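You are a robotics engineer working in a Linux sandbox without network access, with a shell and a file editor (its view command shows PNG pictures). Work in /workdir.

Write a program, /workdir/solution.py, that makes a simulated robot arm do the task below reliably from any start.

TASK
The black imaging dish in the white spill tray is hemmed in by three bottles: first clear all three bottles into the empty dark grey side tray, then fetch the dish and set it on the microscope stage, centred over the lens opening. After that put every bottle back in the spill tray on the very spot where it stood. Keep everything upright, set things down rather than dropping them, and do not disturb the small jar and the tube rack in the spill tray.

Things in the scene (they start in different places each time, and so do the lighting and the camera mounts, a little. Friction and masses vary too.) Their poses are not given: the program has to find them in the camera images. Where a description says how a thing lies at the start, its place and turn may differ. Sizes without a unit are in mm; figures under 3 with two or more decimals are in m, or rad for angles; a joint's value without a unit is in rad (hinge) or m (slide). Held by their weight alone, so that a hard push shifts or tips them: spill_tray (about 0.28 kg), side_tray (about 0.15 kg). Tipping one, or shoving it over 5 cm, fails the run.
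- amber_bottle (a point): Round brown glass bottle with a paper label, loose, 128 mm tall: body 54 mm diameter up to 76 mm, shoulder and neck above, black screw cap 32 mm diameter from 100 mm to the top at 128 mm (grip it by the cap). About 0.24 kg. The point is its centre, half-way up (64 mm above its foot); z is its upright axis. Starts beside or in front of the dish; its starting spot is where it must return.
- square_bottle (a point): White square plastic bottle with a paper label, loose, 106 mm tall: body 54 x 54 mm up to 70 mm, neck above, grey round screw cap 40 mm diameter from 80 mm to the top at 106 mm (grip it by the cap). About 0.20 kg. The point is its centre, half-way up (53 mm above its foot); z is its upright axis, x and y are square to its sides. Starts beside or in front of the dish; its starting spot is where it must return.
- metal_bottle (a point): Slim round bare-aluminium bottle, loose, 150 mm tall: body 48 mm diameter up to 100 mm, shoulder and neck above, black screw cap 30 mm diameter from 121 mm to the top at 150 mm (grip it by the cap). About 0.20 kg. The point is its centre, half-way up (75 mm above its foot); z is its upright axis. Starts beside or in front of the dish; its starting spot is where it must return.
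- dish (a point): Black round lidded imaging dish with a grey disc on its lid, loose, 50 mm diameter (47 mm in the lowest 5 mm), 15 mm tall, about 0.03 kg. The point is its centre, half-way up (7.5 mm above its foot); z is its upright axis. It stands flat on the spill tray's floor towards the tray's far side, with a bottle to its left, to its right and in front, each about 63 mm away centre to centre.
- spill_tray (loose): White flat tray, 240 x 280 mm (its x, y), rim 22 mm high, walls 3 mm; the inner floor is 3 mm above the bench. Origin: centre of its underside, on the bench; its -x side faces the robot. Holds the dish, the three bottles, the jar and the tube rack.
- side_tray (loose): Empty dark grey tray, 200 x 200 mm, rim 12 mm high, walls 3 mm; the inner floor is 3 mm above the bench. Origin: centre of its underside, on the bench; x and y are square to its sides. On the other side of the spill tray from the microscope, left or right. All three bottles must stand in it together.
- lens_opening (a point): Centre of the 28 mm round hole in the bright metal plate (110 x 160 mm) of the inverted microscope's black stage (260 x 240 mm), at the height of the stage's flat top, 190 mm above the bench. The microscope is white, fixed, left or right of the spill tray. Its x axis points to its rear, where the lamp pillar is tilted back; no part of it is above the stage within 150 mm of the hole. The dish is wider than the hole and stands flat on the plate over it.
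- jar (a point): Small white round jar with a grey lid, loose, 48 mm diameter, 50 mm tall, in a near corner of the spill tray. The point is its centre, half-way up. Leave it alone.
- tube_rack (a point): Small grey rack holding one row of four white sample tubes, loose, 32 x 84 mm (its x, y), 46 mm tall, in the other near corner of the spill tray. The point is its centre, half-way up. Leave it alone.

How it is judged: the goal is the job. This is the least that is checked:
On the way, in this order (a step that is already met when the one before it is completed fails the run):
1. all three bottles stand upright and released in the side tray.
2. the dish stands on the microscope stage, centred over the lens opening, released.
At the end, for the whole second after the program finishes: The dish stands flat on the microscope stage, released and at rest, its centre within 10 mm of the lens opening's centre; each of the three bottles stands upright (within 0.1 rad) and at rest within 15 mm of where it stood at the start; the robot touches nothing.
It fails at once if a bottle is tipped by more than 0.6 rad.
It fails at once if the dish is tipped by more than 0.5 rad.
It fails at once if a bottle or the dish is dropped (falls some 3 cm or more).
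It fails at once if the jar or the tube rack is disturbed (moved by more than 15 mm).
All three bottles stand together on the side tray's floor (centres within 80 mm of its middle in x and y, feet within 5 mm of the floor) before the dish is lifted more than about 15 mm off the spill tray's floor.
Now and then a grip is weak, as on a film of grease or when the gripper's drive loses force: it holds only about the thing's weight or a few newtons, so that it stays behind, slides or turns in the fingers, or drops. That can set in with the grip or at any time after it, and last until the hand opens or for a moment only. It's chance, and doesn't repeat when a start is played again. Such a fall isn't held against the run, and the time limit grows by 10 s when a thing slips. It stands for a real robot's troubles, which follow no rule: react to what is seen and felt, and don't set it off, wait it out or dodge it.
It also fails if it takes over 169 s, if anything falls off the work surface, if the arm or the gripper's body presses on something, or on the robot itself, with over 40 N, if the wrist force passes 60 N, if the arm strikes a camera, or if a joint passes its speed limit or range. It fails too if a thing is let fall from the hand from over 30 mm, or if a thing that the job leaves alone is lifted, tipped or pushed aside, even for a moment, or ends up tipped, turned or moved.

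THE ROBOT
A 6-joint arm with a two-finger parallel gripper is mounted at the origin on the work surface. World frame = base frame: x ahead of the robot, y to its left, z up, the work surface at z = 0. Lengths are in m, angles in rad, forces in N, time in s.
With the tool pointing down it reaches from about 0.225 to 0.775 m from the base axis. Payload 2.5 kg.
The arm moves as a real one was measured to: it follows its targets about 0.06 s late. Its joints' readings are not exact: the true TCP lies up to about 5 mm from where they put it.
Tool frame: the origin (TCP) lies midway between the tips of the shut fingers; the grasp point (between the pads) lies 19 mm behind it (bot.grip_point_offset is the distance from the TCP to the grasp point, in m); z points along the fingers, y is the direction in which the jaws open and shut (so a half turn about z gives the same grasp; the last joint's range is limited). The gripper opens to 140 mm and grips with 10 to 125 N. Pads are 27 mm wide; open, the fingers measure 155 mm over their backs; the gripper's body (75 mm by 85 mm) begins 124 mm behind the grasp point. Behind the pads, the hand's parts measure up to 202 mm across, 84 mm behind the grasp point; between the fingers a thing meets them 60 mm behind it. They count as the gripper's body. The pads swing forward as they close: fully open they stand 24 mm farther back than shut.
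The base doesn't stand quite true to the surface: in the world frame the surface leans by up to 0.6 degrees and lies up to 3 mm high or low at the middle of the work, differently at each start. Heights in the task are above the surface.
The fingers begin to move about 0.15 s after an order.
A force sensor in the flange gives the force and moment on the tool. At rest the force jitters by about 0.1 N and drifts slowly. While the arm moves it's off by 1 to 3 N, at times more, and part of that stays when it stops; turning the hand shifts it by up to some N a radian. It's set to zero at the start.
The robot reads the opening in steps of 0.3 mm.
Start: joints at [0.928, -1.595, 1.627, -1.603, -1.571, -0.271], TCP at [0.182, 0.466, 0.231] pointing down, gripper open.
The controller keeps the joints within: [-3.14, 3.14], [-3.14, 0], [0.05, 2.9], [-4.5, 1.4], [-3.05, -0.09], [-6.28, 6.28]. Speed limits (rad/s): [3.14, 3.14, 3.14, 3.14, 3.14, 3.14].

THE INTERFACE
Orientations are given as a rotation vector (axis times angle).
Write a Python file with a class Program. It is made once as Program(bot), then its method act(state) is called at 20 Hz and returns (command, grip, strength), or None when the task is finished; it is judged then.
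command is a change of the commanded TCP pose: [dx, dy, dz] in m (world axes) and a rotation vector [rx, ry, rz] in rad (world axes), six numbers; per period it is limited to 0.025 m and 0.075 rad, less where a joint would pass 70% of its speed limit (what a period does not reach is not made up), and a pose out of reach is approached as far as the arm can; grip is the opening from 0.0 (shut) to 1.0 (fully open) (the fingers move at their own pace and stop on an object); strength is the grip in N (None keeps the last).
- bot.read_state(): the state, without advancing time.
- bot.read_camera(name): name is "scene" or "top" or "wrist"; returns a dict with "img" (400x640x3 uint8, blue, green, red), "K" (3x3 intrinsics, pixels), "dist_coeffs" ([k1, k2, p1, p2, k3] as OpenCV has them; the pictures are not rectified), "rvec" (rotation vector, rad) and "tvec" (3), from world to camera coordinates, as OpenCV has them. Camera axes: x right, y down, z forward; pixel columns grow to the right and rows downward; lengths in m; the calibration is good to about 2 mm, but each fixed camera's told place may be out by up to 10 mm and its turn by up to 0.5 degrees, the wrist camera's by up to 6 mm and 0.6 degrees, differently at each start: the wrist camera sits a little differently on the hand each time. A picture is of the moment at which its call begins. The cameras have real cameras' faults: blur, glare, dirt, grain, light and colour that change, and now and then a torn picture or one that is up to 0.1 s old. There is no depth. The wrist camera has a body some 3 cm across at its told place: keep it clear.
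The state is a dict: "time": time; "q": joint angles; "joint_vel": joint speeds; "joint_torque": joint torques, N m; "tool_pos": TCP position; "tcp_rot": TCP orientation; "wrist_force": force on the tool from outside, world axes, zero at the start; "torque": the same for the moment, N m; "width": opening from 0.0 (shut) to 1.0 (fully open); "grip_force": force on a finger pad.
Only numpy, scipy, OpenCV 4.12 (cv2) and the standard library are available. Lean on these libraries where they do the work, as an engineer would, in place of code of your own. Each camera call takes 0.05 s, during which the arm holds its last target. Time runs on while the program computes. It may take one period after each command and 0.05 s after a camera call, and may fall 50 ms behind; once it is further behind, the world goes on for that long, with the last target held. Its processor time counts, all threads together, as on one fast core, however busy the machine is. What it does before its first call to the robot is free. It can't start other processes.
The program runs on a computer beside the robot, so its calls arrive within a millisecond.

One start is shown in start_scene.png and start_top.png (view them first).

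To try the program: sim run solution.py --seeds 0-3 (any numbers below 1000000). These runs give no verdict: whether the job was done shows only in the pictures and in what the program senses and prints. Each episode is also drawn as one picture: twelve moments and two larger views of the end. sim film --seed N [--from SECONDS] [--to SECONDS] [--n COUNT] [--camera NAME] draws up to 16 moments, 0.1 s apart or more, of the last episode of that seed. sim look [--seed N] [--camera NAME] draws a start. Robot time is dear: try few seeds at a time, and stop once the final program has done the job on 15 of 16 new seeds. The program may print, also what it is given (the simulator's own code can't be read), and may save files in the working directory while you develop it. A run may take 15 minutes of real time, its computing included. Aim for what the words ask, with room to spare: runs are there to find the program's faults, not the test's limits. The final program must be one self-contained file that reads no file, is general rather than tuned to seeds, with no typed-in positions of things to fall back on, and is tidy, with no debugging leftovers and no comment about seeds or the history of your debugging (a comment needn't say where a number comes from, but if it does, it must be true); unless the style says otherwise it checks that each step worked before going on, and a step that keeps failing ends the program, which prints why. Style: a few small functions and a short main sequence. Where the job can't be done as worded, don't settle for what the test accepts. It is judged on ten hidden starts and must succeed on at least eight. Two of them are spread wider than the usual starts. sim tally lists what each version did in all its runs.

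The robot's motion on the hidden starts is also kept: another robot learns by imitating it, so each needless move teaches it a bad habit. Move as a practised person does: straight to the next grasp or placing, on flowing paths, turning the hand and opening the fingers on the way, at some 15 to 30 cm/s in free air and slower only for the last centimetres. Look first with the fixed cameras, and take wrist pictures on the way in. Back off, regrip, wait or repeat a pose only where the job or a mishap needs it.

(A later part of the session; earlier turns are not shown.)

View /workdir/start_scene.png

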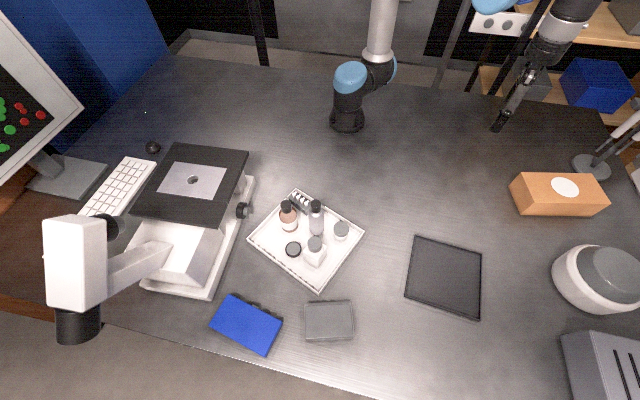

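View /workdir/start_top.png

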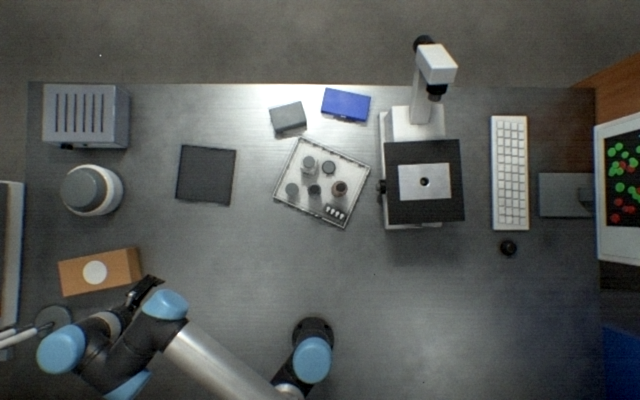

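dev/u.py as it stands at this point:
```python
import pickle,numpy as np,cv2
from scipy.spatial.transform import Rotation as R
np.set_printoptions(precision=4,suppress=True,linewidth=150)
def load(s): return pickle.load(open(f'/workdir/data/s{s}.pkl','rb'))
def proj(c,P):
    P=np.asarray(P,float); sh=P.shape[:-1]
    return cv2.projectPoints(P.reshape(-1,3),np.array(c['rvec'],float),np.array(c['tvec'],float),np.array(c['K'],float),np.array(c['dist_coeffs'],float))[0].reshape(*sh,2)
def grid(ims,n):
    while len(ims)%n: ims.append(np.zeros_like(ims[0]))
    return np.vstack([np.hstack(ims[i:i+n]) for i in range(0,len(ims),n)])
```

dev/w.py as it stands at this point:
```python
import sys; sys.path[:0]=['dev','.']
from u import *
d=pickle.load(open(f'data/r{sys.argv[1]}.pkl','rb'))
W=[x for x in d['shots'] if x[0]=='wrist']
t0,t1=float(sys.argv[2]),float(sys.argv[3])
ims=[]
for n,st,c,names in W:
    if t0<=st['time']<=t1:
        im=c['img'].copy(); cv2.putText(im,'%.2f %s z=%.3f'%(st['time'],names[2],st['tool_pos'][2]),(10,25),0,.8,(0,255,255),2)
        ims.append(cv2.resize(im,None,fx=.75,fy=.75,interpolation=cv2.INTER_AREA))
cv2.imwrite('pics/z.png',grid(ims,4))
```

```bash
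cd /workdir; cat > dev/l.py <<'E'
import sys; sys.path[:0]=['dev','.']
from u import *
d=pickle.load(open(f'data/r{sys.argv[1]}.pkl','rb'))
t0,t1=float(sys.argv[2]),float(sys.argv[3]); k=int(sys.argv[4]) if len(sys.argv)>4 else 1
pp=None
for i,(st,r,sent) in enumerate(d['log']):
    if t0<=st['time']<=t1 and r and i%k==0:
        v=0 if pp is None else np.linalg.norm(st['tool_pos']-pp['tool_pos'])/(st['time']-pp['time'])
        print('%.2f'%st['time'],'p %.1f %.1f %.1f'%tuple(st['tool_pos']*1e3),'e %.1f %.1f %.1f'%tuple((sent[:3]-st['tool_pos'])*1e3),'v %.2f'%v,'F %.1f %.1f %.1f'%tuple(st['wrist_force']),'T %.2f %.2f'%tuple(st['torque'][:2]),'w %.1f/%.0f g %.1f'%(st['width']*140,r[1]*140,st['grip_force']))
    pp=st
E
python3 dev/l.py 1 2.5 10.5; echo; python3 dev/l.py 1 29.8 37 2; python3 dev/w.py 1 29 58.5
```

View /workdir/pics/z.png

```text
2.53 p 455.0 238.0 231.2 e 21.6 -18.1 -0.0 v 0.26 F -0.8 1.9 0.1 T -0.02 0.01 w 61.9/62 g 0.0
2.58 p 465.1 229.6 231.2 e 21.6 -18.1 -0.0 v 0.26 F 0.7 2.0 -0.4 T -0.01 0.00 w 61.9/62 g 0.0
2.63 p 475.3 221.1 231.2 e 21.6 -18.1 -0.0 v 0.26 F 0.1 1.0 1.0 T -0.01 0.02 w 61.9/62 g 0.0
2.68 p 485.4 212.6 231.2 e 21.6 -18.1 -0.0 v 0.26 F 0.1 -0.7 1.0 T -0.01 0.01 w 61.9/62 g 0.0
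2.73 p 495.6 204.1 231.2 e 21.6 -18.1 -0.0 v 0.26 F -0.7 0.0 0.8 T -0.01 0.01 w 61.9/62 g 0.0
2.78 p 505.8 195.7 231.2 e 21.6 -18.1 -0.0 v 0.26 F 0.0 1.6 2.1 T -0.02 0.03 w 61.9/62 g 0.0
2.83 p 516.0 187.2 231.2 e 21.6 -18.1 -0.0 v 0.26 F 0.1 0.8 0.6 T -0.01 -0.00 w 61.9/62 g 0.0
2.88 p 526.1 178.7 231.3 e 21.4 -17.9 -0.2 v 0.26 F -1.2 1.1 0.4 T -0.00 0.01 w 61.9/62 g 0.0
2.93 p 536.3 170.2 231.2 e 20.5 -17.2 -0.6 v 0.26 F -1.0 0.7 1.8 T -0.02 0.00 w 61.9/62 g 0.0
2.98 p 546.2 161.9 231.1 e 18.5 -15.5 -1.8 v 0.26 F -0.8 0.2 -0.5 T -0.06 -0.04 w 61.9/62 g 0.0
3.03 p 555.5 154.2 230.6 e 15.3 -12.8 -3.5 v 0.24 F 1.9 -0.2 -0.2 T -0.10 -0.09 w 61.9/62 g 0.0
3.08 p 563.6 147.4 229.4 e 11.2 -9.4 -5.7 v 0.21 F 0.3 -0.6 -0.7 T -0.12 -0.13 w 61.9/62 g 0.0
3.13 p 570.0 142.1 227.1 e 7.1 -6.0 -8.0 v 0.17 F 0.4 -0.1 1.7 T -0.14 -0.18 w 61.9/62 g 0.0
3.18 p 574.3 138.4 223.8 e 3.7 -3.0 -9.9 v 0.13 F 0.9 -0.5 0.5 T -0.14 -0.16 w 61.9/62 g 0.0
3.23 p 576.8 136.2 219.6 e 1.4 -1.1 -11.2 v 0.11 F 1.8 0.1 -0.7 T -0.13 -0.13 w 61.9/62 g 0.0
3.33 p 578.0 135.1 212.9 e 0.2 -0.2 -10.4 v 0.07 F -1.0 0.6 1.3 T -0.01 0.01 w 61.9/62 g 0.0
3.38 p 578.4 135.1 209.0 e -0.4 -0.5 -12.7 v 0.08 F -0.2 -0.6 1.1 T -0.00 -0.02 w 61.9/62 g 0.0
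3.43 p 578.3 134.9 203.3 e -0.4 -1.1 -13.4 v 0.11 F 0.9 0.5 1.1 T 0.01 -0.02 w 61.9/62 g 0.0
3.48 p 578.2 134.6 197.1 e -0.4 -1.9 -14.0 v 0.12 F 1.3 1.1 -0.4 T 0.02 -0.00 w 61.9/62 g 0.0
3.53 p 578.0 133.9 190.7 e -0.5 -2.6 -14.7 v 0.13 F -1.4 1.1 -0.5 T 0.00 0.01 w 61.9/62 g 0.0
3.58 p 577.8 132.8 183.9 e -0.7 -3.2 -15.3 v 0.14 F -0.3 0.7 -1.3 T 0.02 -0.00 w 61.9/62 g 0.0
3.68 p 577.3 131.0 174.7 e -0.4 -3.1 -13.3 v 0.09 F -0.1 1.3 1.0 T 0.07 0.01 w 61.9/62 g 0.0
3.73 p 577.5 129.8 169.6 e -1.0 -3.3 -15.3 v 0.10 F 0.9 1.2 0.6 T 0.02 -0.02 w 61.9/62 g 0.0
3.78 p 577.1 128.2 162.5 e -0.8 -2.9 -14.8 v 0.15 F 0.8 1.5 0.4 T -0.02 -0.00 w 61.9/62 g 0.0
3.83 p 576.6 126.7 155.3 e -0.6 -2.2 -13.7 v 0.15 F -0.2 0.4 -0.8 T -0.04 0.01 w 61.9/62 g 0.0
3.88 p 576.3 125.5 148.6 e -0.5 -1.4 -12.7 v 0.14 F 0.1 -0.0 0.1 T -0.03 -0.01 w 61.9/62 g 0.0
3.93 p 576.0 124.6 142.4 e -0.5 -0.8 -11.8 v 0.13 F -0.5 0.7 -1.7 T -0.03 -0.01 w 61.9/62 g 0.0
4.03 p 575.5 124.0 134.9 e -0.2 -0.2 -9.3 v 0.08 F -0.3 1.5 1.1 T 0.00 -0.01 w 61.9/62 g 0.0
4.08 p 575.7 123.9 131.3 e -0.6 -0.0 -10.3 v 0.07 F 0.4 0.9 0.1 T -0.03 -0.01 w 61.9/62 g 0.0
4.13 p 575.4 123.8 126.4 e -0.4 0.2 -9.5 v 0.10 F 0.5 0.2 0.1 T -0.03 0.00 w 61.9/62 g 0.0
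4.18 p 575.1 123.8 121.7 e -0.1 0.4 -8.3 v 0.09 F 0.2 -0.1 -0.1 T -0.02 0.00 w 61.9/62 g 0.0
4.23 p 575.0 124.0 117.5 e 0.0 0.5 -6.9 v 0.08 F 0.6 -0.3 -0.9 T -0.03 0.01 w 61.9/62 g 0.0
4.28 p 574.9 124.2 113.9 e 0.2 0.6 -5.5 v 0.07 F -0.2 1.1 -0.4 T -0.03 0.01 w 61.9/62 g 0.0
4.33 p 574.9 124.5 110.9 e 0.2 0.6 -4.1 v 0.06 F -0.5 0.3 0.2 T -0.01 0.01 w 61.9/62 g 0.0
4.38 p 575.0 124.8 108.6 e 0.2 0.5 -2.8 v 0.05 F -0.3 1.2 -0.4 T -0.02 0.03 w 61.9/62 g 0.0
4.43 p 575.1 125.0 107.0 e 0.2 0.3 -1.7 v 0.03 F -0.0 -0.1 -0.5 T -0.02 0.02 w 61.9/62 g 0.0
4.48 p 575.1 125.2 105.9 e 0.1 0.2 -0.8 v 0.02 F 0.1 -0.1 -0.2 T -0.01 0.01 w 61.9/62 g 0.0
4.53 p 575.1 125.4 105.3 e 0.1 0.1 -0.3 v 0.01 F 0.3 0.1 -0.6 T -0.01 0.02 w 61.9/62 g 0.0
4.58 p 575.2 125.4 105.0 e 0.1 0.0 -0.0 v 0.01 F 0.3 0.2 -0.0 T -0.01 0.02 w 61.9/0 g 0.0
4.68 p 575.2 125.4 105.0 e 0.0 -0.0 0.0 v 0.00 F 0.2 0.4 -0.1 T -0.02 0.00 w 61.9/0 g 0.0
4.73 p 575.2 125.4 105.0 e -0.0 -0.0 0.0 v 0.00 F 0.1 -0.0 -0.1 T -0.00 0.00 w 61.9/0 g 0.0
4.78 p 575.2 125.4 105.0 e 0.0 0.0 0.0 v 0.00 F 0.2 0.4 -0.3 T -0.03 0.01 w 61.9/0 g 0.0
4.83 p 575.2 125.4 105.0 e -0.0 0.0 -0.0 v 0.00 F 0.1 0.2 -0.0 T -0.01 -0.00 w 52.1/0 g 0.0
4.88 p 575.2 125.4 105.0 e 0.0 -0.0 -0.0 v 0.00 F 0.0 0.1 -0.4 T -0.01 -0.00 w 39.7/0 g 0.0
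4.93 p 575.4 125.4 105.1 e -0.2 0.0 -0.1 v 0.00 F -0.5 -0.3 0.6 T -0.08 0.06 w 30.4/0 g 24.6
4.98 p 575.4 125.4 105.2 e -0.1 0.0 -0.2 v 0.00 F 0.3 -0.5 1.6 T -0.05 -0.09 w 30.4/0 g 24.7
5.03 p 575.4 125.4 105.2 e -0.2 0.0 -0.2 v 0.00 F 0.6 -0.1 1.3 T -0.05 -0.08 w 30.4/0 g 24.7
5.08 p 575.4 125.4 105.2 e -0.1 0.0 -0.2 v 0.00 F 0.5 0.2 1.5 T -0.04 -0.09 w 30.4/0 g 24.7
5.13 p 575.4 125.4 105.2 e -0.2 0.0 -0.2 v 0.00 F 0.8 0.0 1.4 T -0.07 -0.09 w 30.4/0 g 24.7
5.18 p 575.4 125.4 105.2 e -0.1 0.0 -0.2 v 0.00 F 0.5 0.0 1.6 T -0.03 -0.10 w 30.4/0 g 24.7
5.23 p 575.4 125.4 105.2 e -0.1 0.0 -0.2 v 0.00 F 0.5 0.1 1.6 T -0.05 -0.09 w 30.4/0 g 24.7
5.28 p 575.4 125.4 105.2 e -0.1 0.0 -0.2 v 0.00 F 0.5 0.1 1.3 T -0.07 -0.08 w 30.4/0 g 24.7
5.33 p 575.4 125.4 105.2 e -0.1 0.0 -0.2 v 0.00 F 0.5 0.2 1.2 T -0.05 -0.09 w 30.4/0 g 24.7
5.38 p 575.4 125.4 105.2 e -0.1 0.0 -0.2 v 0.00 F 0.5 -0.0 1.8 T -0.05 -0.10 w 30.4/0 g 24.7
5.43 p 575.4 125.4 105.2 e -0.2 0.0 -0.0 v 0.00 F 0.8 -0.2 1.5 T -0.05 -0.09 w 30.4/0 g 24.7
5.53 p 575.4 125.4 105.2 e -0.1 0.0 0.8 v 0.00 F 0.9 -0.0 1.1 T -0.04 -0.12 w 30.4/0 g 24.7
5.58 p 575.2 125.4 105.3 e 0.0 0.0 2.7 v 0.00 F -0.1 0.1 -2.6 T -0.01 0.03 w 30.4/0 g 24.5
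5.63 p 575.0 125.4 105.8 e 0.3 0.0 5.7 v 0.01 F 0.0 0.5 -3.1 T -0.01 0.04 w 30.4/0 g 24.5
5.68 p 574.9 125.4 107.5 e 0.4 -0.0 9.4 v 0.03 F 0.0 0.8 -3.9 T -0.02 0.01 w 30.4/0 g 24.5
5.73 p 574.8 125.4 110.9 e 0.4 0.0 13.1 v 0.07 F -0.3 1.6 -3.2 T -0.00 0.01 w 30.4/0 g 24.5
5.78 p 574.8 125.4 116.0 e 0.4 0.0 16.2 v 0.10 F 0.5 0.3 -4.6 T -0.02 0.03 w 30.4/0 g 24.5
5.83 p 574.8 125.4 122.7 e 0.4 0.0 18.3 v 0.14 F 0.6 0.8 -3.4 T -0.03 0.01 w 30.4/0 g 24.5
5.88 p 574.9 125.4 130.7 e 0.3 0.2 19.1 v 0.16 F -0.3 1.1 -3.7 T -0.02 0.00 w 30.4/0 g 24.5
5.98 p 575.4 125.5 142.3 e -0.5 1.3 15.7 v 0.12 F -2.0 -0.7 -6.0 T -0.01 -0.02 w 30.4/0 g 24.5
6.03 p 574.7 125.7 148.3 e -0.5 3.8 16.8 v 0.12 F 0.3 -1.3 -2.3 T -0.12 0.05 w 30.4/0 g 24.6
6.08 p 574.6 126.8 156.4 e -1.8 7.8 14.1 v 0.16 F 1.9 -1.4 -1.0 T -0.21 -0.06 w 30.4/0 g 24.6
6.13 p 574.2 129.4 163.7 e -3.4 12.8 10.3 v 0.16 F 1.2 -0.3 -2.0 T -0.29 -0.07 w 30.4/0 g 24.6
6.18 p 573.0 134.2 169.5 e -4.8 18.0 6.6 v 0.15 F 0.7 -1.4 -1.2 T -0.34 -0.08 w 30.4/0 g 24.6
6.23 p 571.2 141.4 173.4 e -6.0 22.3 3.4 v 0.17 F 0.3 0.2 -1.1 T -0.32 -0.09 w 30.4/0 g 24.6
6.28 p 568.7 150.9 175.6 e -6.8 25.3 1.4 v 0.20 F 0.4 -0.8 -2.0 T -0.25 -0.04 w 30.4/0 g 24.6
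6.33 p 565.7 162.2 176.6 e -7.1 26.7 0.4 v 0.23 F -0.1 -0.7 -3.2 T -0.14 -0.03 w 30.4/0 g 24.6
6.38 p 562.4 174.5 176.9 e -7.1 27.1 0.1 v 0.25 F -0.6 0.4 -2.3 T -0.04 -0.02 w 30.4/0 g 24.6
6.43 p 559.0 187.2 176.9 e -7.1 27.1 0.1 v 0.26 F 1.5 1.6 -2.1 T -0.03 0.03 w 30.4/0 g 24.6
6.48 p 555.6 199.9 176.8 e -7.0 27.0 0.2 v 0.26 F 0.7 -0.4 -3.6 T -0.01 0.00 w 30.4/0 g 24.6
6.53 p 552.2 212.6 176.8 e -7.0 27.0 0.2 v 0.26 F 0.6 1.0 -2.7 T -0.03 -0.00 w 30.4/0 g 24.6
6.58 p 548.9 225.3 176.8 e -7.0 27.0 0.2 v 0.26 F -0.8 0.2 -1.2 T -0.00 0.01 w 30.4/0 g 24.6
6.63 p 545.6 238.0 176.8 e -7.0 27.0 0.2 v 0.26 F 1.2 0.1 -2.2 T -0.02 0.01 w 30.4/0 g 24.6
6.68 p 542.2 250.7 176.7 e -7.0 27.0 0.3 v 0.26 F -1.5 -1.3 -2.7 T -0.01 0.01 w 30.4/0 g 24.6
6.73 p 538.9 263.4 176.7 e -7.0 27.0 0.3 v 0.26 F -0.4 -1.9 -1.0 T -0.02 0.01 w 30.4/0 g 24.6
6.78 p 535.6 276.1 176.8 e -7.0 27.0 0.2 v 0.26 F -1.1 1.3 -3.2 T -0.01 -0.01 w 30.4/0 g 24.6
6.83 p 532.2 288.8 176.8 e -7.0 27.0 0.2 v 0.26 F -0.4 1.1 -5.1 T -0.01 0.00 w 30.4/0 g 24.6
6.88 p 528.9 301.5 176.8 e -7.0 27.0 0.2 v 0.26 F 1.0 0.4 -3.2 T -0.01 0.01 w 30.4/0 g 24.6
6.93 p 525.6 314.2 176.8 e -7.0 27.0 0.2 v 0.26 F -1.5 0.7 -2.2 T 0.00 -0.00 w 30.4/0 g 24.6
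6.98 p 522.3 326.8 176.8 e -7.0 27.0 0.2 v 0.26 F -0.1 -0.3 -2.5 T -0.01 -0.01 w 30.4/0 g 24.6
7.03 p 518.9 339.5 176.8 e -7.0 27.0 0.2 v 0.26 F 0.4 0.3 -3.1 T -0.04 0.02 w 30.4/0 g 24.6
7.08 p 515.6 352.2 176.8 e -7.0 27.0 0.2 v 0.26 F -0.0 0.7 -1.7 T -0.01 0.01 w 30.4/0 g 24.6
7.13 p 512.3 364.9 176.8 e -7.0 27.0 0.2 v 0.26 F -0.7 2.2 -0.8 T -0.00 0.01 w 30.4/0 g 24.6
7.18 p 508.9 377.6 176.8 e -7.0 27.0 0.2 v 0.26 F -1.3 1.1 -3.8 T -0.02 -0.00 w 30.4/0 g 24.6
7.23 p 505.6 390.3 176.8 e -7.0 27.0 0.2 v 0.26 F 0.3 -0.6 -3.8 T -0.01 -0.00 w 30.4/0 g 24.6
7.28 p 502.3 403.0 176.8 e -7.0 27.0 0.2 v 0.26 F 0.0 -1.8 -3.2 T 0.01 0.00 w 30.4/0 g 24.6
7.33 p 498.9 415.6 176.8 e -7.0 27.0 0.2 v 0.26 F -0.4 -0.2 -1.7 T -0.00 -0.01 w 30.4/0 g 24.6
7.38 p 495.6 428.3 176.8 e -7.0 26.8 0.1 v 0.26 F -1.2 -0.5 -2.5 T -0.01 0.01 w 30.4/0 g 24.6
7.48 p 491.1 444.5 176.6 e -5.5 22.1 -0.2 v 0.17 F 1.8 -4.9 -1.4 T -1.11 -0.26 w 30.4/0 g 24.6
7.53 p 489.0 453.5 176.5 e -6.0 23.0 -1.5 v 0.18 F 0.6 -0.9 -3.2 T -0.10 -0.11 w 30.4/0 g 24.6
7.58 p 486.1 464.8 176.2 e -5.1 19.4 -3.5 v 0.23 F -0.4 1.0 -2.0 T 0.13 0.06 w 30.4/0 g 24.6
7.63 p 483.4 475.0 174.9 e -3.8 14.3 -5.9 v 0.21 F -0.1 1.2 -1.5 T 0.26 0.09 w 30.4/0 g 24.6
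7.68 p 481.3 483.0 172.7 e -2.3 9.0 -8.3 v 0.17 F -0.2 0.3 -0.7 T 0.34 0.10 w 30.4/0 g 24.6
7.73 p 479.8 488.5 169.2 e -1.1 4.6 -10.3 v 0.13 F -0.5 1.4 -0.1 T 0.30 0.10 w 30.4/0 g 24.6
7.78 p 478.9 491.7 164.7 e -0.3 1.7 -11.7 v 0.11 F -0.5 0.2 -0.9 T 0.23 0.07 w 30.4/0 g 24.6
7.83 p 478.5 493.1 159.3 e 0.1 0.3 -12.3 v 0.11 F -1.2 1.9 -1.1 T 0.12 0.05 w 30.4/0 g 24.6
7.88 p 478.4 493.5 153.4 e 0.2 -0.1 -12.4 v 0.12 F 0.4 0.6 -2.6 T 0.04 0.01 w 30.4/0 g 24.6
7.93 p 478.4 493.5 147.4 e 0.2 -0.1 -12.3 v 0.12 F 0.4 -0.5 -1.3 T 0.00 -0.01 w 30.4/0 g 24.6
8.03 p 478.2 493.2 139.5 e 0.4 0.2 -9.8 v 0.08 F -0.4 0.8 0.0 T -0.07 0.03 w 30.4/0 g 24.6
8.08 p 478.7 493.5 135.7 e -0.1 -0.1 -10.7 v 0.08 F -0.0 0.9 -0.5 T 0.05 -0.06 w 30.4/0 g 24.7
8.13 p 478.5 493.4 130.3 e 0.1 0.0 -9.0 v 0.11 F 1.1 1.1 -2.4 T 0.03 -0.02 w 30.4/0 g 24.6
8.18 p 478.4 493.3 125.4 e 0.2 0.1 -6.4 v 0.10 F 0.4 0.1 -3.1 T -0.01 0.02 w 30.4/0 g 24.6
8.23 p 478.3 493.2 121.5 e 0.3 0.2 -3.9 v 0.08 F -0.2 1.7 -3.9 T -0.01 -0.01 w 30.4/0 g 24.6
8.28 p 478.3 493.2 118.9 e 0.3 0.2 -1.8 v 0.05 F -0.8 0.3 -2.4 T 0.00 0.00 w 30.4/0 g 24.6
8.38 p 478.4 493.2 117.1 e 0.2 0.2 -0.2 v 0.02 F 0.1 -0.0 -1.6 T 0.00 -0.00 w 30.4/0 g 24.6
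8.43 p 478.4 493.3 116.8 e 0.2 0.1 -0.1 v 0.01 F 0.2 0.5 -2.4 T -0.00 -0.01 w 30.4/0 g 24.6
8.48 p 478.5 493.3 116.6 e 0.1 0.1 -0.3 v 0.00 F 0.2 0.3 -2.3 T -0.01 0.00 w 30.4/0 g 24.6
8.53 p 478.5 493.3 116.4 e 0.1 0.1 -0.7 v 0.00 F -0.3 0.2 -1.8 T -0.01 -0.01 w 30.4/0 g 24.6
8.58 p 478.5 493.3 116.0 e 0.1 0.1 -1.1 v 0.01 F -0.1 0.4 -2.1 T -0.01 -0.00 w 30.4/0 g 24.6
8.63 p 478.5 493.3 115.4 e 0.1 0.1 -1.5 v 0.01 F -0.4 0.8 -1.5 T 0.01 -0.01 w 30.4/0 g 24.6
8.68 p 478.5 493.3 114.7 e 0.1 0.1 -1.7 v 0.01 F -0.0 0.3 -2.2 T 0.01 -0.01 w 30.4/0 g 24.6
8.73 p 478.5 493.3 113.8 e 0.1 0.1 -1.8 v 0.02 F 0.5 0.4 -2.5 T 0.01 -0.01 w 30.4/0 g 24.6
8.78 p 478.5 493.3 112.8 e 0.1 0.1 -1.8 v 0.02 F 0.4 1.2 -2.4 T 0.00 0.01 w 30.4/0 g 24.6
8.83 p 478.5 493.3 111.8 e 0.1 0.1 -1.8 v 0.02 F -0.2 0.3 -1.7 T 0.00 -0.01 w 30.4/0 g 24.6
8.88 p 478.5 493.3 110.8 e 0.1 0.1 -1.8 v 0.02 F -0.2 0.2 -1.7 T 0.00 -0.01 w 30.4/0 g 24.6
8.93 p 478.5 493.3 109.8 e 0.1 0.1 -1.8 v 0.02 F -0.5 0.4 -2.7 T 0.01 -0.00 w 30.4/0 g 24.6
8.98 p 478.5 493.3 108.8 e 0.1 0.1 -1.8 v 0.02 F -0.1 0.8 -2.6 T -0.01 0.00 w 30.4/0 g 24.6
9.03 p 478.5 493.3 107.8 e 0.1 0.1 -1.8 v 0.02 F 0.5 -0.0 -2.8 T -0.01 0.01 w 30.4/0 g 24.6
9.08 p 478.5 493.3 106.8 e 0.1 0.1 -1.8 v 0.02 F 0.9 -0.2 -2.4 T -0.00 -0.00 w 30.4/0 g 24.6
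9.13 p 478.6 493.4 106.2 e -0.0 0.0 -2.2 v 0.01 F -1.3 -1.5 8.1 T -0.41 0.47 w 30.4/62 g 25.3
9.18 p 478.9 493.6 106.1 e -0.3 -0.2 -2.1 v 0.01 F -1.1 -1.9 13.3 T -0.56 0.69 w 30.4/62 g 25.8
9.23 p 478.9 493.6 106.1 e -0.3 -0.2 -2.1 v 0.00 F -1.4 -1.5 11.9 T -0.50 0.69 w 30.4/62 g 25.7
9.28 p 478.9 493.6 106.1 e -0.3 -0.2 -2.1 v 0.00 F -1.2 -1.3 11.1 T -0.50 0.64 w 30.4/62 g 25.7
9.33 p 478.7 493.5 105.5 e -0.1 -0.1 -1.5 v 0.01 F 0.3 0.3 0.6 T -0.01 0.00 w 40.3/62 g 0.0
9.38 p 478.6 493.4 105.1 e 0.0 0.0 -1.1 v 0.01 F -0.3 0.0 0.5 T 0.01 -0.01 w 52.9/62 g 0.0
9.43 p 478.6 493.4 105.0 e 0.0 0.0 -1.0 v 0.00 F 0.4 0.3 0.4 T 0.01 -0.02 w 61.4/62 g 0.0
9.48 p 478.6 493.4 105.0 e 0.0 0.0 -1.0 v 0.00 F 0.3 0.3 0.6 T 0.01 0.00 w 61.9/62 g 0.0
9.53 p 478.6 493.4 105.0 e 0.0 0.0 -1.0 v 0.00 F 0.1 0.0 0.4 T -0.00 -0.00 w 61.9/62 g 0.0
9.58 p 478.6 493.4 105.0 e -0.0 -0.0 -1.0 v 0.00 F 0.1 0.1 0.4 T 0.01 -0.01 w 61.9/62 g 0.0
9.63 p 478.6 493.4 105.0 e 0.0 -0.0 -0.8 v 0.00 F 0.6 0.4 0.2 T -0.00 -0.02 w 61.9/60 g 0.0
9.73 p 478.6 493.4 105.0 e 0.0 0.0 -0.1 v 0.00 F 0.3 0.2 0.6 T -0.00 -0.01 w 61.9/60 g 0.0
9.78 p 478.5 493.4 105.2 e 0.1 0.0 1.6 v 0.00 F 0.0 -0.2 0.3 T 0.00 -0.00 w 61.9/60 g 0.0
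9.83 p 478.5 493.3 105.9 e 0.1 0.1 4.4 v 0.01 F 0.2 -0.1 -0.2 T -0.01 -0.01 w 61.9/60 g 0.0
9.88 p 478.5 493.3 107.6 e 0.1 0.1 7.8 v 0.03 F -0.1 0.2 -1.1 T -0.01 0.00 w 60.0/60 g 0.0
9.93 p 478.4 493.3 110.8 e 0.2 0.1 11.3 v 0.06 F 0.5 0.5 -1.6 T -0.01 0.02 w 60.0/60 g 0.0
9.98 p 478.4 493.3 115.6 e 0.2 0.1 14.3 v 0.10 F 0.4 0.9 -2.0 T -0.02 0.02 w 60.0/60 g 0.0
10.03 p 478.4 493.3 122.1 e 0.2 0.1 16.3 v 0.13 F 1.0 -0.0 -0.9 T -0.01 -0.00 w 60.0/60 g 0.0
10.08 p 478.5 493.3 129.8 e 0.1 0.1 17.2 v 0.15 F 2.2 0.2 -0.5 T -0.00 -0.00 w 60.0/60 g 0.0
10.13 p 478.5 493.4 138.2 e 0.1 0.0 17.4 v 0.17 F 1.7 -0.1 0.3 T 0.00 -0.00 w 60.0/60 g 0.0
10.18 p 478.6 493.4 146.8 e 0.0 -0.3 17.2 v 0.17 F 0.8 1.5 1.3 T -0.01 0.01 w 60.0/60 g 0.0
10.23 p 478.6 493.4 155.5 e -0.1 -1.4 16.4 v 0.17 F 0.3 0.3 1.8 T 0.01 -0.01 w 60.0/60 g 0.0
10.28 p 478.7 493.1 163.9 e -0.2 -4.0 14.7 v 0.17 F 1.6 -0.1 0.7 T 0.06 0.01 w 60.0/60 g 0.0
10.33 p 478.6 492.0 171.8 e -0.3 -8.1 11.9 v 0.16 F 1.2 0.7 -0.1 T 0.11 0.01 w 60.0/60 g 0.0
10.38 p 478.6 489.3 178.6 e -0.4 -13.3 8.6 v 0.15 F 0.5 1.8 1.1 T 0.19 0.01 w 60.0/60 g 0.0
10.43 p 478.4 484.3 183.9 e -0.5 -18.6 5.1 v 0.15 F 0.3 2.5 2.1 T 0.20 0.01 w 60.0/60 g 0.0
10.48 p 478.3 476.9 187.7 e -0.6 -23.2 2.2 v 0.17 F 1.7 1.7 1.8 T 0.23 -0.01 w 60.0/60 g 0.0

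29.83 p 560.2 64.3 33.5 e 0.8 0.5 -13.6 v 0.12 F 0.8 0.8 -0.1 T -0.01 0.02 w 80.0/80 g 0.0
29.93 p 560.8 64.8 23.4 e 0.5 0.1 -9.8 v 0.09 F 0.8 0.5 -0.3 T -0.00 -0.01 w 80.0/80 g 0.0
30.03 p 561.1 64.9 16.8 e 0.0 -0.1 -7.0 v 0.06 F 0.7 0.5 -0.2 T -0.01 -0.01 w 80.0/80 g 0.0
30.13 p 561.1 64.7 12.9 e -0.0 -0.1 -4.7 v 0.03 F 0.6 1.2 -0.6 T -0.01 0.01 w 80.0/80 g 0.0
30.23 p 560.9 64.7 11.2 e 0.1 -0.0 -3.2 v 0.01 F 0.8 1.7 -0.6 T -0.01 0.01 w 80.0/80 g 0.0
30.38 p 561.0 64.6 10.9 e 0.0 -0.0 -2.9 v 0.00 F 0.8 1.6 -0.1 T -0.01 -0.00 w 80.0/0 g 0.0
30.48 p 561.0 64.6 10.9 e 0.0 -0.0 -2.9 v 0.00 F 1.0 1.8 -0.5 T -0.01 0.02 w 80.0/0 g 0.0
30.58 p 561.0 64.6 11.0 e -0.0 0.0 -3.0 v 0.00 F 1.1 1.9 -0.0 T -0.01 0.00 w 57.5/0 g 0.0
30.68 p 561.2 64.6 11.2 e -0.2 0.0 -3.2 v 0.00 F 0.5 2.0 2.3 T -0.01 0.12 w 47.7/0 g 24.7
30.78 p 561.2 64.6 11.2 e -0.2 0.0 -3.2 v 0.00 F 0.3 2.0 2.5 T -0.00 0.12 w 47.7/0 g 24.7
30.88 p 561.1 64.6 11.1 e -0.1 0.0 -3.1 v 0.00 F 0.9 1.7 1.3 T -0.03 -0.06 w 47.7/0 g 25.3
30.98 p 561.1 64.6 11.0 e -0.1 0.0 -3.0 v 0.00 F 1.0 1.4 0.1 T -0.02 -0.05 w 48.5/0 g 14.9
31.08 p 561.1 64.6 11.0 e -0.0 0.0 -3.0 v 0.00 F 0.8 1.8 0.1 T -0.02 -0.05 w 48.5/0 g 14.5
31.23 p 561.1 64.6 11.0 e -0.0 0.0 -2.0 v 0.00 F 0.6 1.5 -0.3 T -0.01 -0.03 w 48.5/0 g 14.5
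31.33 p 560.9 64.7 11.9 e 0.1 -0.0 2.7 v 0.01 F 0.3 1.0 -1.7 T -0.02 0.01 w 48.5/0 g 14.5
31.43 p 560.7 64.7 17.1 e 0.3 -0.0 10.1 v 0.07 F 0.0 0.5 0.2 T -0.01 0.01 w 48.5/0 g 14.5
31.53 p 560.7 64.7 29.1 e 0.3 -0.0 15.3 v 0.14 F 0.8 1.0 -2.0 T -0.01 0.01 w 48.5/0 g 14.5
31.63 p 560.9 64.6 46.1 e 0.1 -0.0 16.6 v 0.18 F 2.2 0.8 -2.0 T -0.03 0.01 w 48.5/0 g 14.5
31.73 p 561.0 64.6 64.4 e 0.0 0.0 16.5 v 0.18 F -0.8 -0.5 0.8 T -0.01 0.01 w 48.5/0 g 14.5
31.83 p 561.0 64.6 82.7 e -0.0 0.0 16.4 v 0.18 F 1.0 1.2 -0.1 T -0.02 0.00 w 48.5/0 g 14.5
31.93 p 561.0 64.6 101.0 e -0.0 0.0 16.4 v 0.18 F 0.1 1.4 -0.2 T -0.00 0.01 w 48.5/0 g 14.5
32.03 p 561.0 64.6 119.2 e -0.0 -0.0 16.4 v 0.18 F 0.0 -0.4 -1.2 T -0.02 0.01 w 48.5/0 g 14.5
32.13 p 561.0 64.6 137.4 e -0.0 0.0 16.4 v 0.18 F -0.2 -0.1 -1.1 T -0.02 0.02 w 48.5/0 g 14.5
32.23 p 561.0 64.6 155.7 e -0.0 -0.0 16.4 v 0.18 F 0.1 0.0 -0.3 T -0.00 0.00 w 48.5/0 g 14.5
32.33 p 561.0 64.6 173.9 e -0.0 -0.0 16.4 v 0.18 F 0.9 1.2 -0.2 T -0.00 0.02 w 48.5/0 g 14.5
32.43 p 561.0 64.6 192.1 e -0.0 -0.0 16.4 v 0.18 F -0.3 2.0 -1.5 T 0.00 0.00 w 48.5/0 g 14.5
32.58 p 561.3 64.6 213.1 e -0.2 -1.4 12.7 v 0.12 F 0.3 0.7 -3.9 T 0.02 0.02 w 48.5/0 g 14.5
32.68 p 561.0 63.1 227.3 e 0.3 -8.2 11.0 v 0.16 F -0.0 1.3 0.9 T 0.14 0.01 w 48.5/0 g 14.5
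32.78 p 561.5 55.3 240.6 e 0.4 -18.9 3.4 v 0.15 F 0.4 3.3 1.4 T 0.21 0.03 w 48.5/0 g 14.5
32.88 p 562.1 37.6 246.8 e 0.6 -26.6 -1.8 v 0.21 F 0.8 3.3 1.8 T 0.15 0.02 w 48.5/0 g 14.5
32.98 p 562.7 12.8 248.1 e 0.7 -28.6 -3.1 v 0.26 F -0.6 1.4 1.4 T 0.02 0.01 w 48.5/0 g 14.5
33.08 p 563.5 -14.1 248.0 e 0.8 -28.5 -3.0 v 0.27 F 0.0 -0.5 -0.1 T -0.01 0.01 w 48.5/0 g 14.5
33.18 p 564.3 -41.0 248.0 e 0.8 -28.5 -3.0 v 0.27 F 0.7 0.5 1.3 T -0.00 0.01 w 48.5/0 g 14.5
33.28 p 565.1 -67.8 247.9 e 0.8 -28.5 -2.9 v 0.27 F 2.7 -0.5 1.1 T -0.01 -0.00 w 48.5/0 g 14.5
33.38 p 566.0 -94.6 247.9 e 0.8 -28.5 -2.9 v 0.27 F -0.7 0.1 -1.6 T -0.01 0.01 w 48.5/0 g 14.5
33.48 p 566.8 -121.5 248.0 e 0.8 -28.5 -3.0 v 0.27 F -0.8 1.6 -0.7 T -0.03 0.02 w 48.5/0 g 14.5
33.58 p 567.6 -148.3 248.0 e 0.8 -28.5 -3.0 v 0.27 F -1.7 2.1 0.0 T -0.02 0.02 w 48.5/0 g 14.5
33.68 p 568.4 -175.1 248.0 e 0.8 -28.5 -3.0 v 0.27 F 1.1 2.7 1.2 T -0.01 0.03 w 48.5/0 g 14.5
33.78 p 569.3 -201.9 248.0 e 0.8 -28.5 -3.0 v 0.27 F 0.3 0.9 -0.6 T -0.02 0.02 w 48.5/0 g 14.5
33.88 p 570.1 -228.7 248.0 e 0.8 -28.5 -3.0 v 0.27 F 0.1 -0.1 0.6 T -0.02 0.02 w 48.5/0 g 14.5
34.03 p 570.8 -259.3 247.6 e 0.9 -23.3 -3.1 v 0.17 F 0.2 4.8 -1.3 T 0.67 0.04 w 48.5/0 g 14.5
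34.13 p 571.8 -280.7 247.5 e 0.5 -20.5 -6.5 v 0.24 F 0.3 -0.4 -0.6 T -0.13 0.02 w 48.5/0 g 14.5
34.23 p 572.3 -300.0 244.1 e 0.3 -9.5 -10.6 v 0.18 F 0.1 -2.2 0.7 T -0.26 0.01 w 48.5/0 g 14.5
34.33 p 572.4 -309.2 236.8 e 0.1 -1.7 -13.4 v 0.11 F -0.2 -1.6 0.7 T -0.19 0.00 w 48.5/0 g 14.5
34.48 p 572.7 -311.1 227.0 e -0.1 0.2 -12.8 v 0.07 F 1.1 0.1 0.8 T -0.04 0.01 w 48.5/0 g 14.5
34.58 p 572.5 -310.9 217.7 e 0.1 -0.0 -9.0 v 0.09 F 0.2 0.1 0.8 T 0.01 0.01 w 48.5/0 g 14.5
34.68 p 572.4 -310.8 211.9 e 0.1 -0.1 -4.8 v 0.05 F 0.3 0.2 -0.8 T -0.01 0.02 w 48.5/0 g 14.5
34.83 p 572.5 -310.9 210.0 e 0.0 -0.0 -3.4 v 0.00 F 0.8 0.2 -0.7 T -0.02 0.02 w 48.5/0 g 14.5
34.93 p 572.5 -310.9 209.6 e 0.0 -0.0 -3.9 v 0.00 F 0.8 -0.0 -0.2 T -0.02 0.01 w 48.5/0 g 14.5
35.03 p 572.6 -310.9 208.7 e 0.0 0.0 -4.6 v 0.01 F 0.5 0.2 -0.0 T -0.01 0.02 w 48.5/0 g 14.5
35.13 p 572.6 -310.9 207.2 e -0.0 -0.0 -5.0 v 0.02 F 0.4 1.1 0.5 T -0.00 0.02 w 48.5/0 g 14.5
35.23 p 572.5 -310.9 205.2 e 0.0 -0.0 -5.0 v 0.02 F 0.0 0.9 0.2 T 0.01 0.01 w 48.5/0 g 14.5
35.33 p 572.5 -310.9 203.3 e 0.0 -0.0 -5.0 v 0.02 F 0.6 0.1 0.0 T -0.00 0.01 w 48.5/0 g 14.5
35.43 p 572.5 -310.9 201.4 e 0.0 -0.0 -5.0 v 0.02 F 0.2 0.8 0.6 T -0.01 0.01 w 48.5/0 g 14.5
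35.53 p 572.5 -310.9 199.5 e 0.0 -0.0 -4.9 v 0.02 F 0.7 0.1 0.0 T -0.01 0.02 w 48.5/0 g 14.5
35.63 p 572.5 -310.9 197.6 e 0.0 0.0 -5.0 v 0.02 F 0.5 0.3 1.7 T 0.06 0.24 w 48.5/0 g 15.1
35.73 p 572.6 -310.9 195.8 e 0.0 0.0 -5.1 v 0.02 F -0.4 0.7 2.2 T 0.07 0.22 w 48.5/0 g 15.0
35.83 p 572.6 -310.9 193.9 e 0.0 0.0 -5.2 v 0.02 F -0.4 2.0 1.9 T 0.07 0.21 w 48.8/0 g 14.5
35.93 p 572.6 -310.9 192.0 e 0.0 0.0 -5.1 v 0.02 F 0.0 0.7 2.7 T 0.06 0.20 w 48.8/0 g 14.5
36.03 p 572.6 -310.9 190.3 e -0.0 0.1 -3.5 v 0.01 F -2.4 2.3 9.8 T 0.58 0.78 w 48.2/80 g 23.9
36.13 p 572.6 -311.0 190.4 e -0.1 0.1 -3.5 v 0.00 F -1.3 1.7 7.4 T 0.38 0.63 w 48.2/80 g 24.2
36.23 p 572.6 -310.9 189.9 e 0.0 -0.0 -3.0 v 0.00 F 0.2 0.9 0.9 T 0.00 0.02 w 70.4/80 g 0.0
36.33 p 572.6 -310.9 189.8 e 0.0 -0.0 -3.0 v 0.00 F -0.0 0.7 0.8 T 0.01 0.01 w 80.0/80 g 0.0
36.43 p 572.6 -310.9 189.8 e 0.0 0.0 -3.0 v 0.00 F 0.0 0.8 0.8 T -0.00 0.01 w 80.0/80 g 0.0
36.58 p 572.6 -310.9 189.8 e 0.0 -0.0 -2.4 v 0.00 F 0.1 0.7 0.8 T 0.00 0.01 w 80.0/80 g 0.0
36.68 p 572.5 -310.8 190.4 e 0.0 -0.0 0.5 v 0.01 F 0.1 0.3 0.9 T -0.00 0.01 w 80.0/80 g 0.0
36.78 p 572.5 -310.8 193.5 e 0.1 -0.1 5.0 v 0.04 F 1.4 0.6 -1.6 T -0.04 0.01 w 80.0/80 g 0.0
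36.88 p 572.5 -310.8 200.9 e 0.1 -0.1 8.2 v 0.08 F -0.8 -0.8 -0.8 T -0.02 0.02 w 80.0/80 g 0.0
36.98 p 572.5 -310.9 211.3 e 0.0 0.2 8.8 v 0.11 F -0.5 1.1 0.1 T -0.02 0.02 w 80.0/70 g 0.0
```

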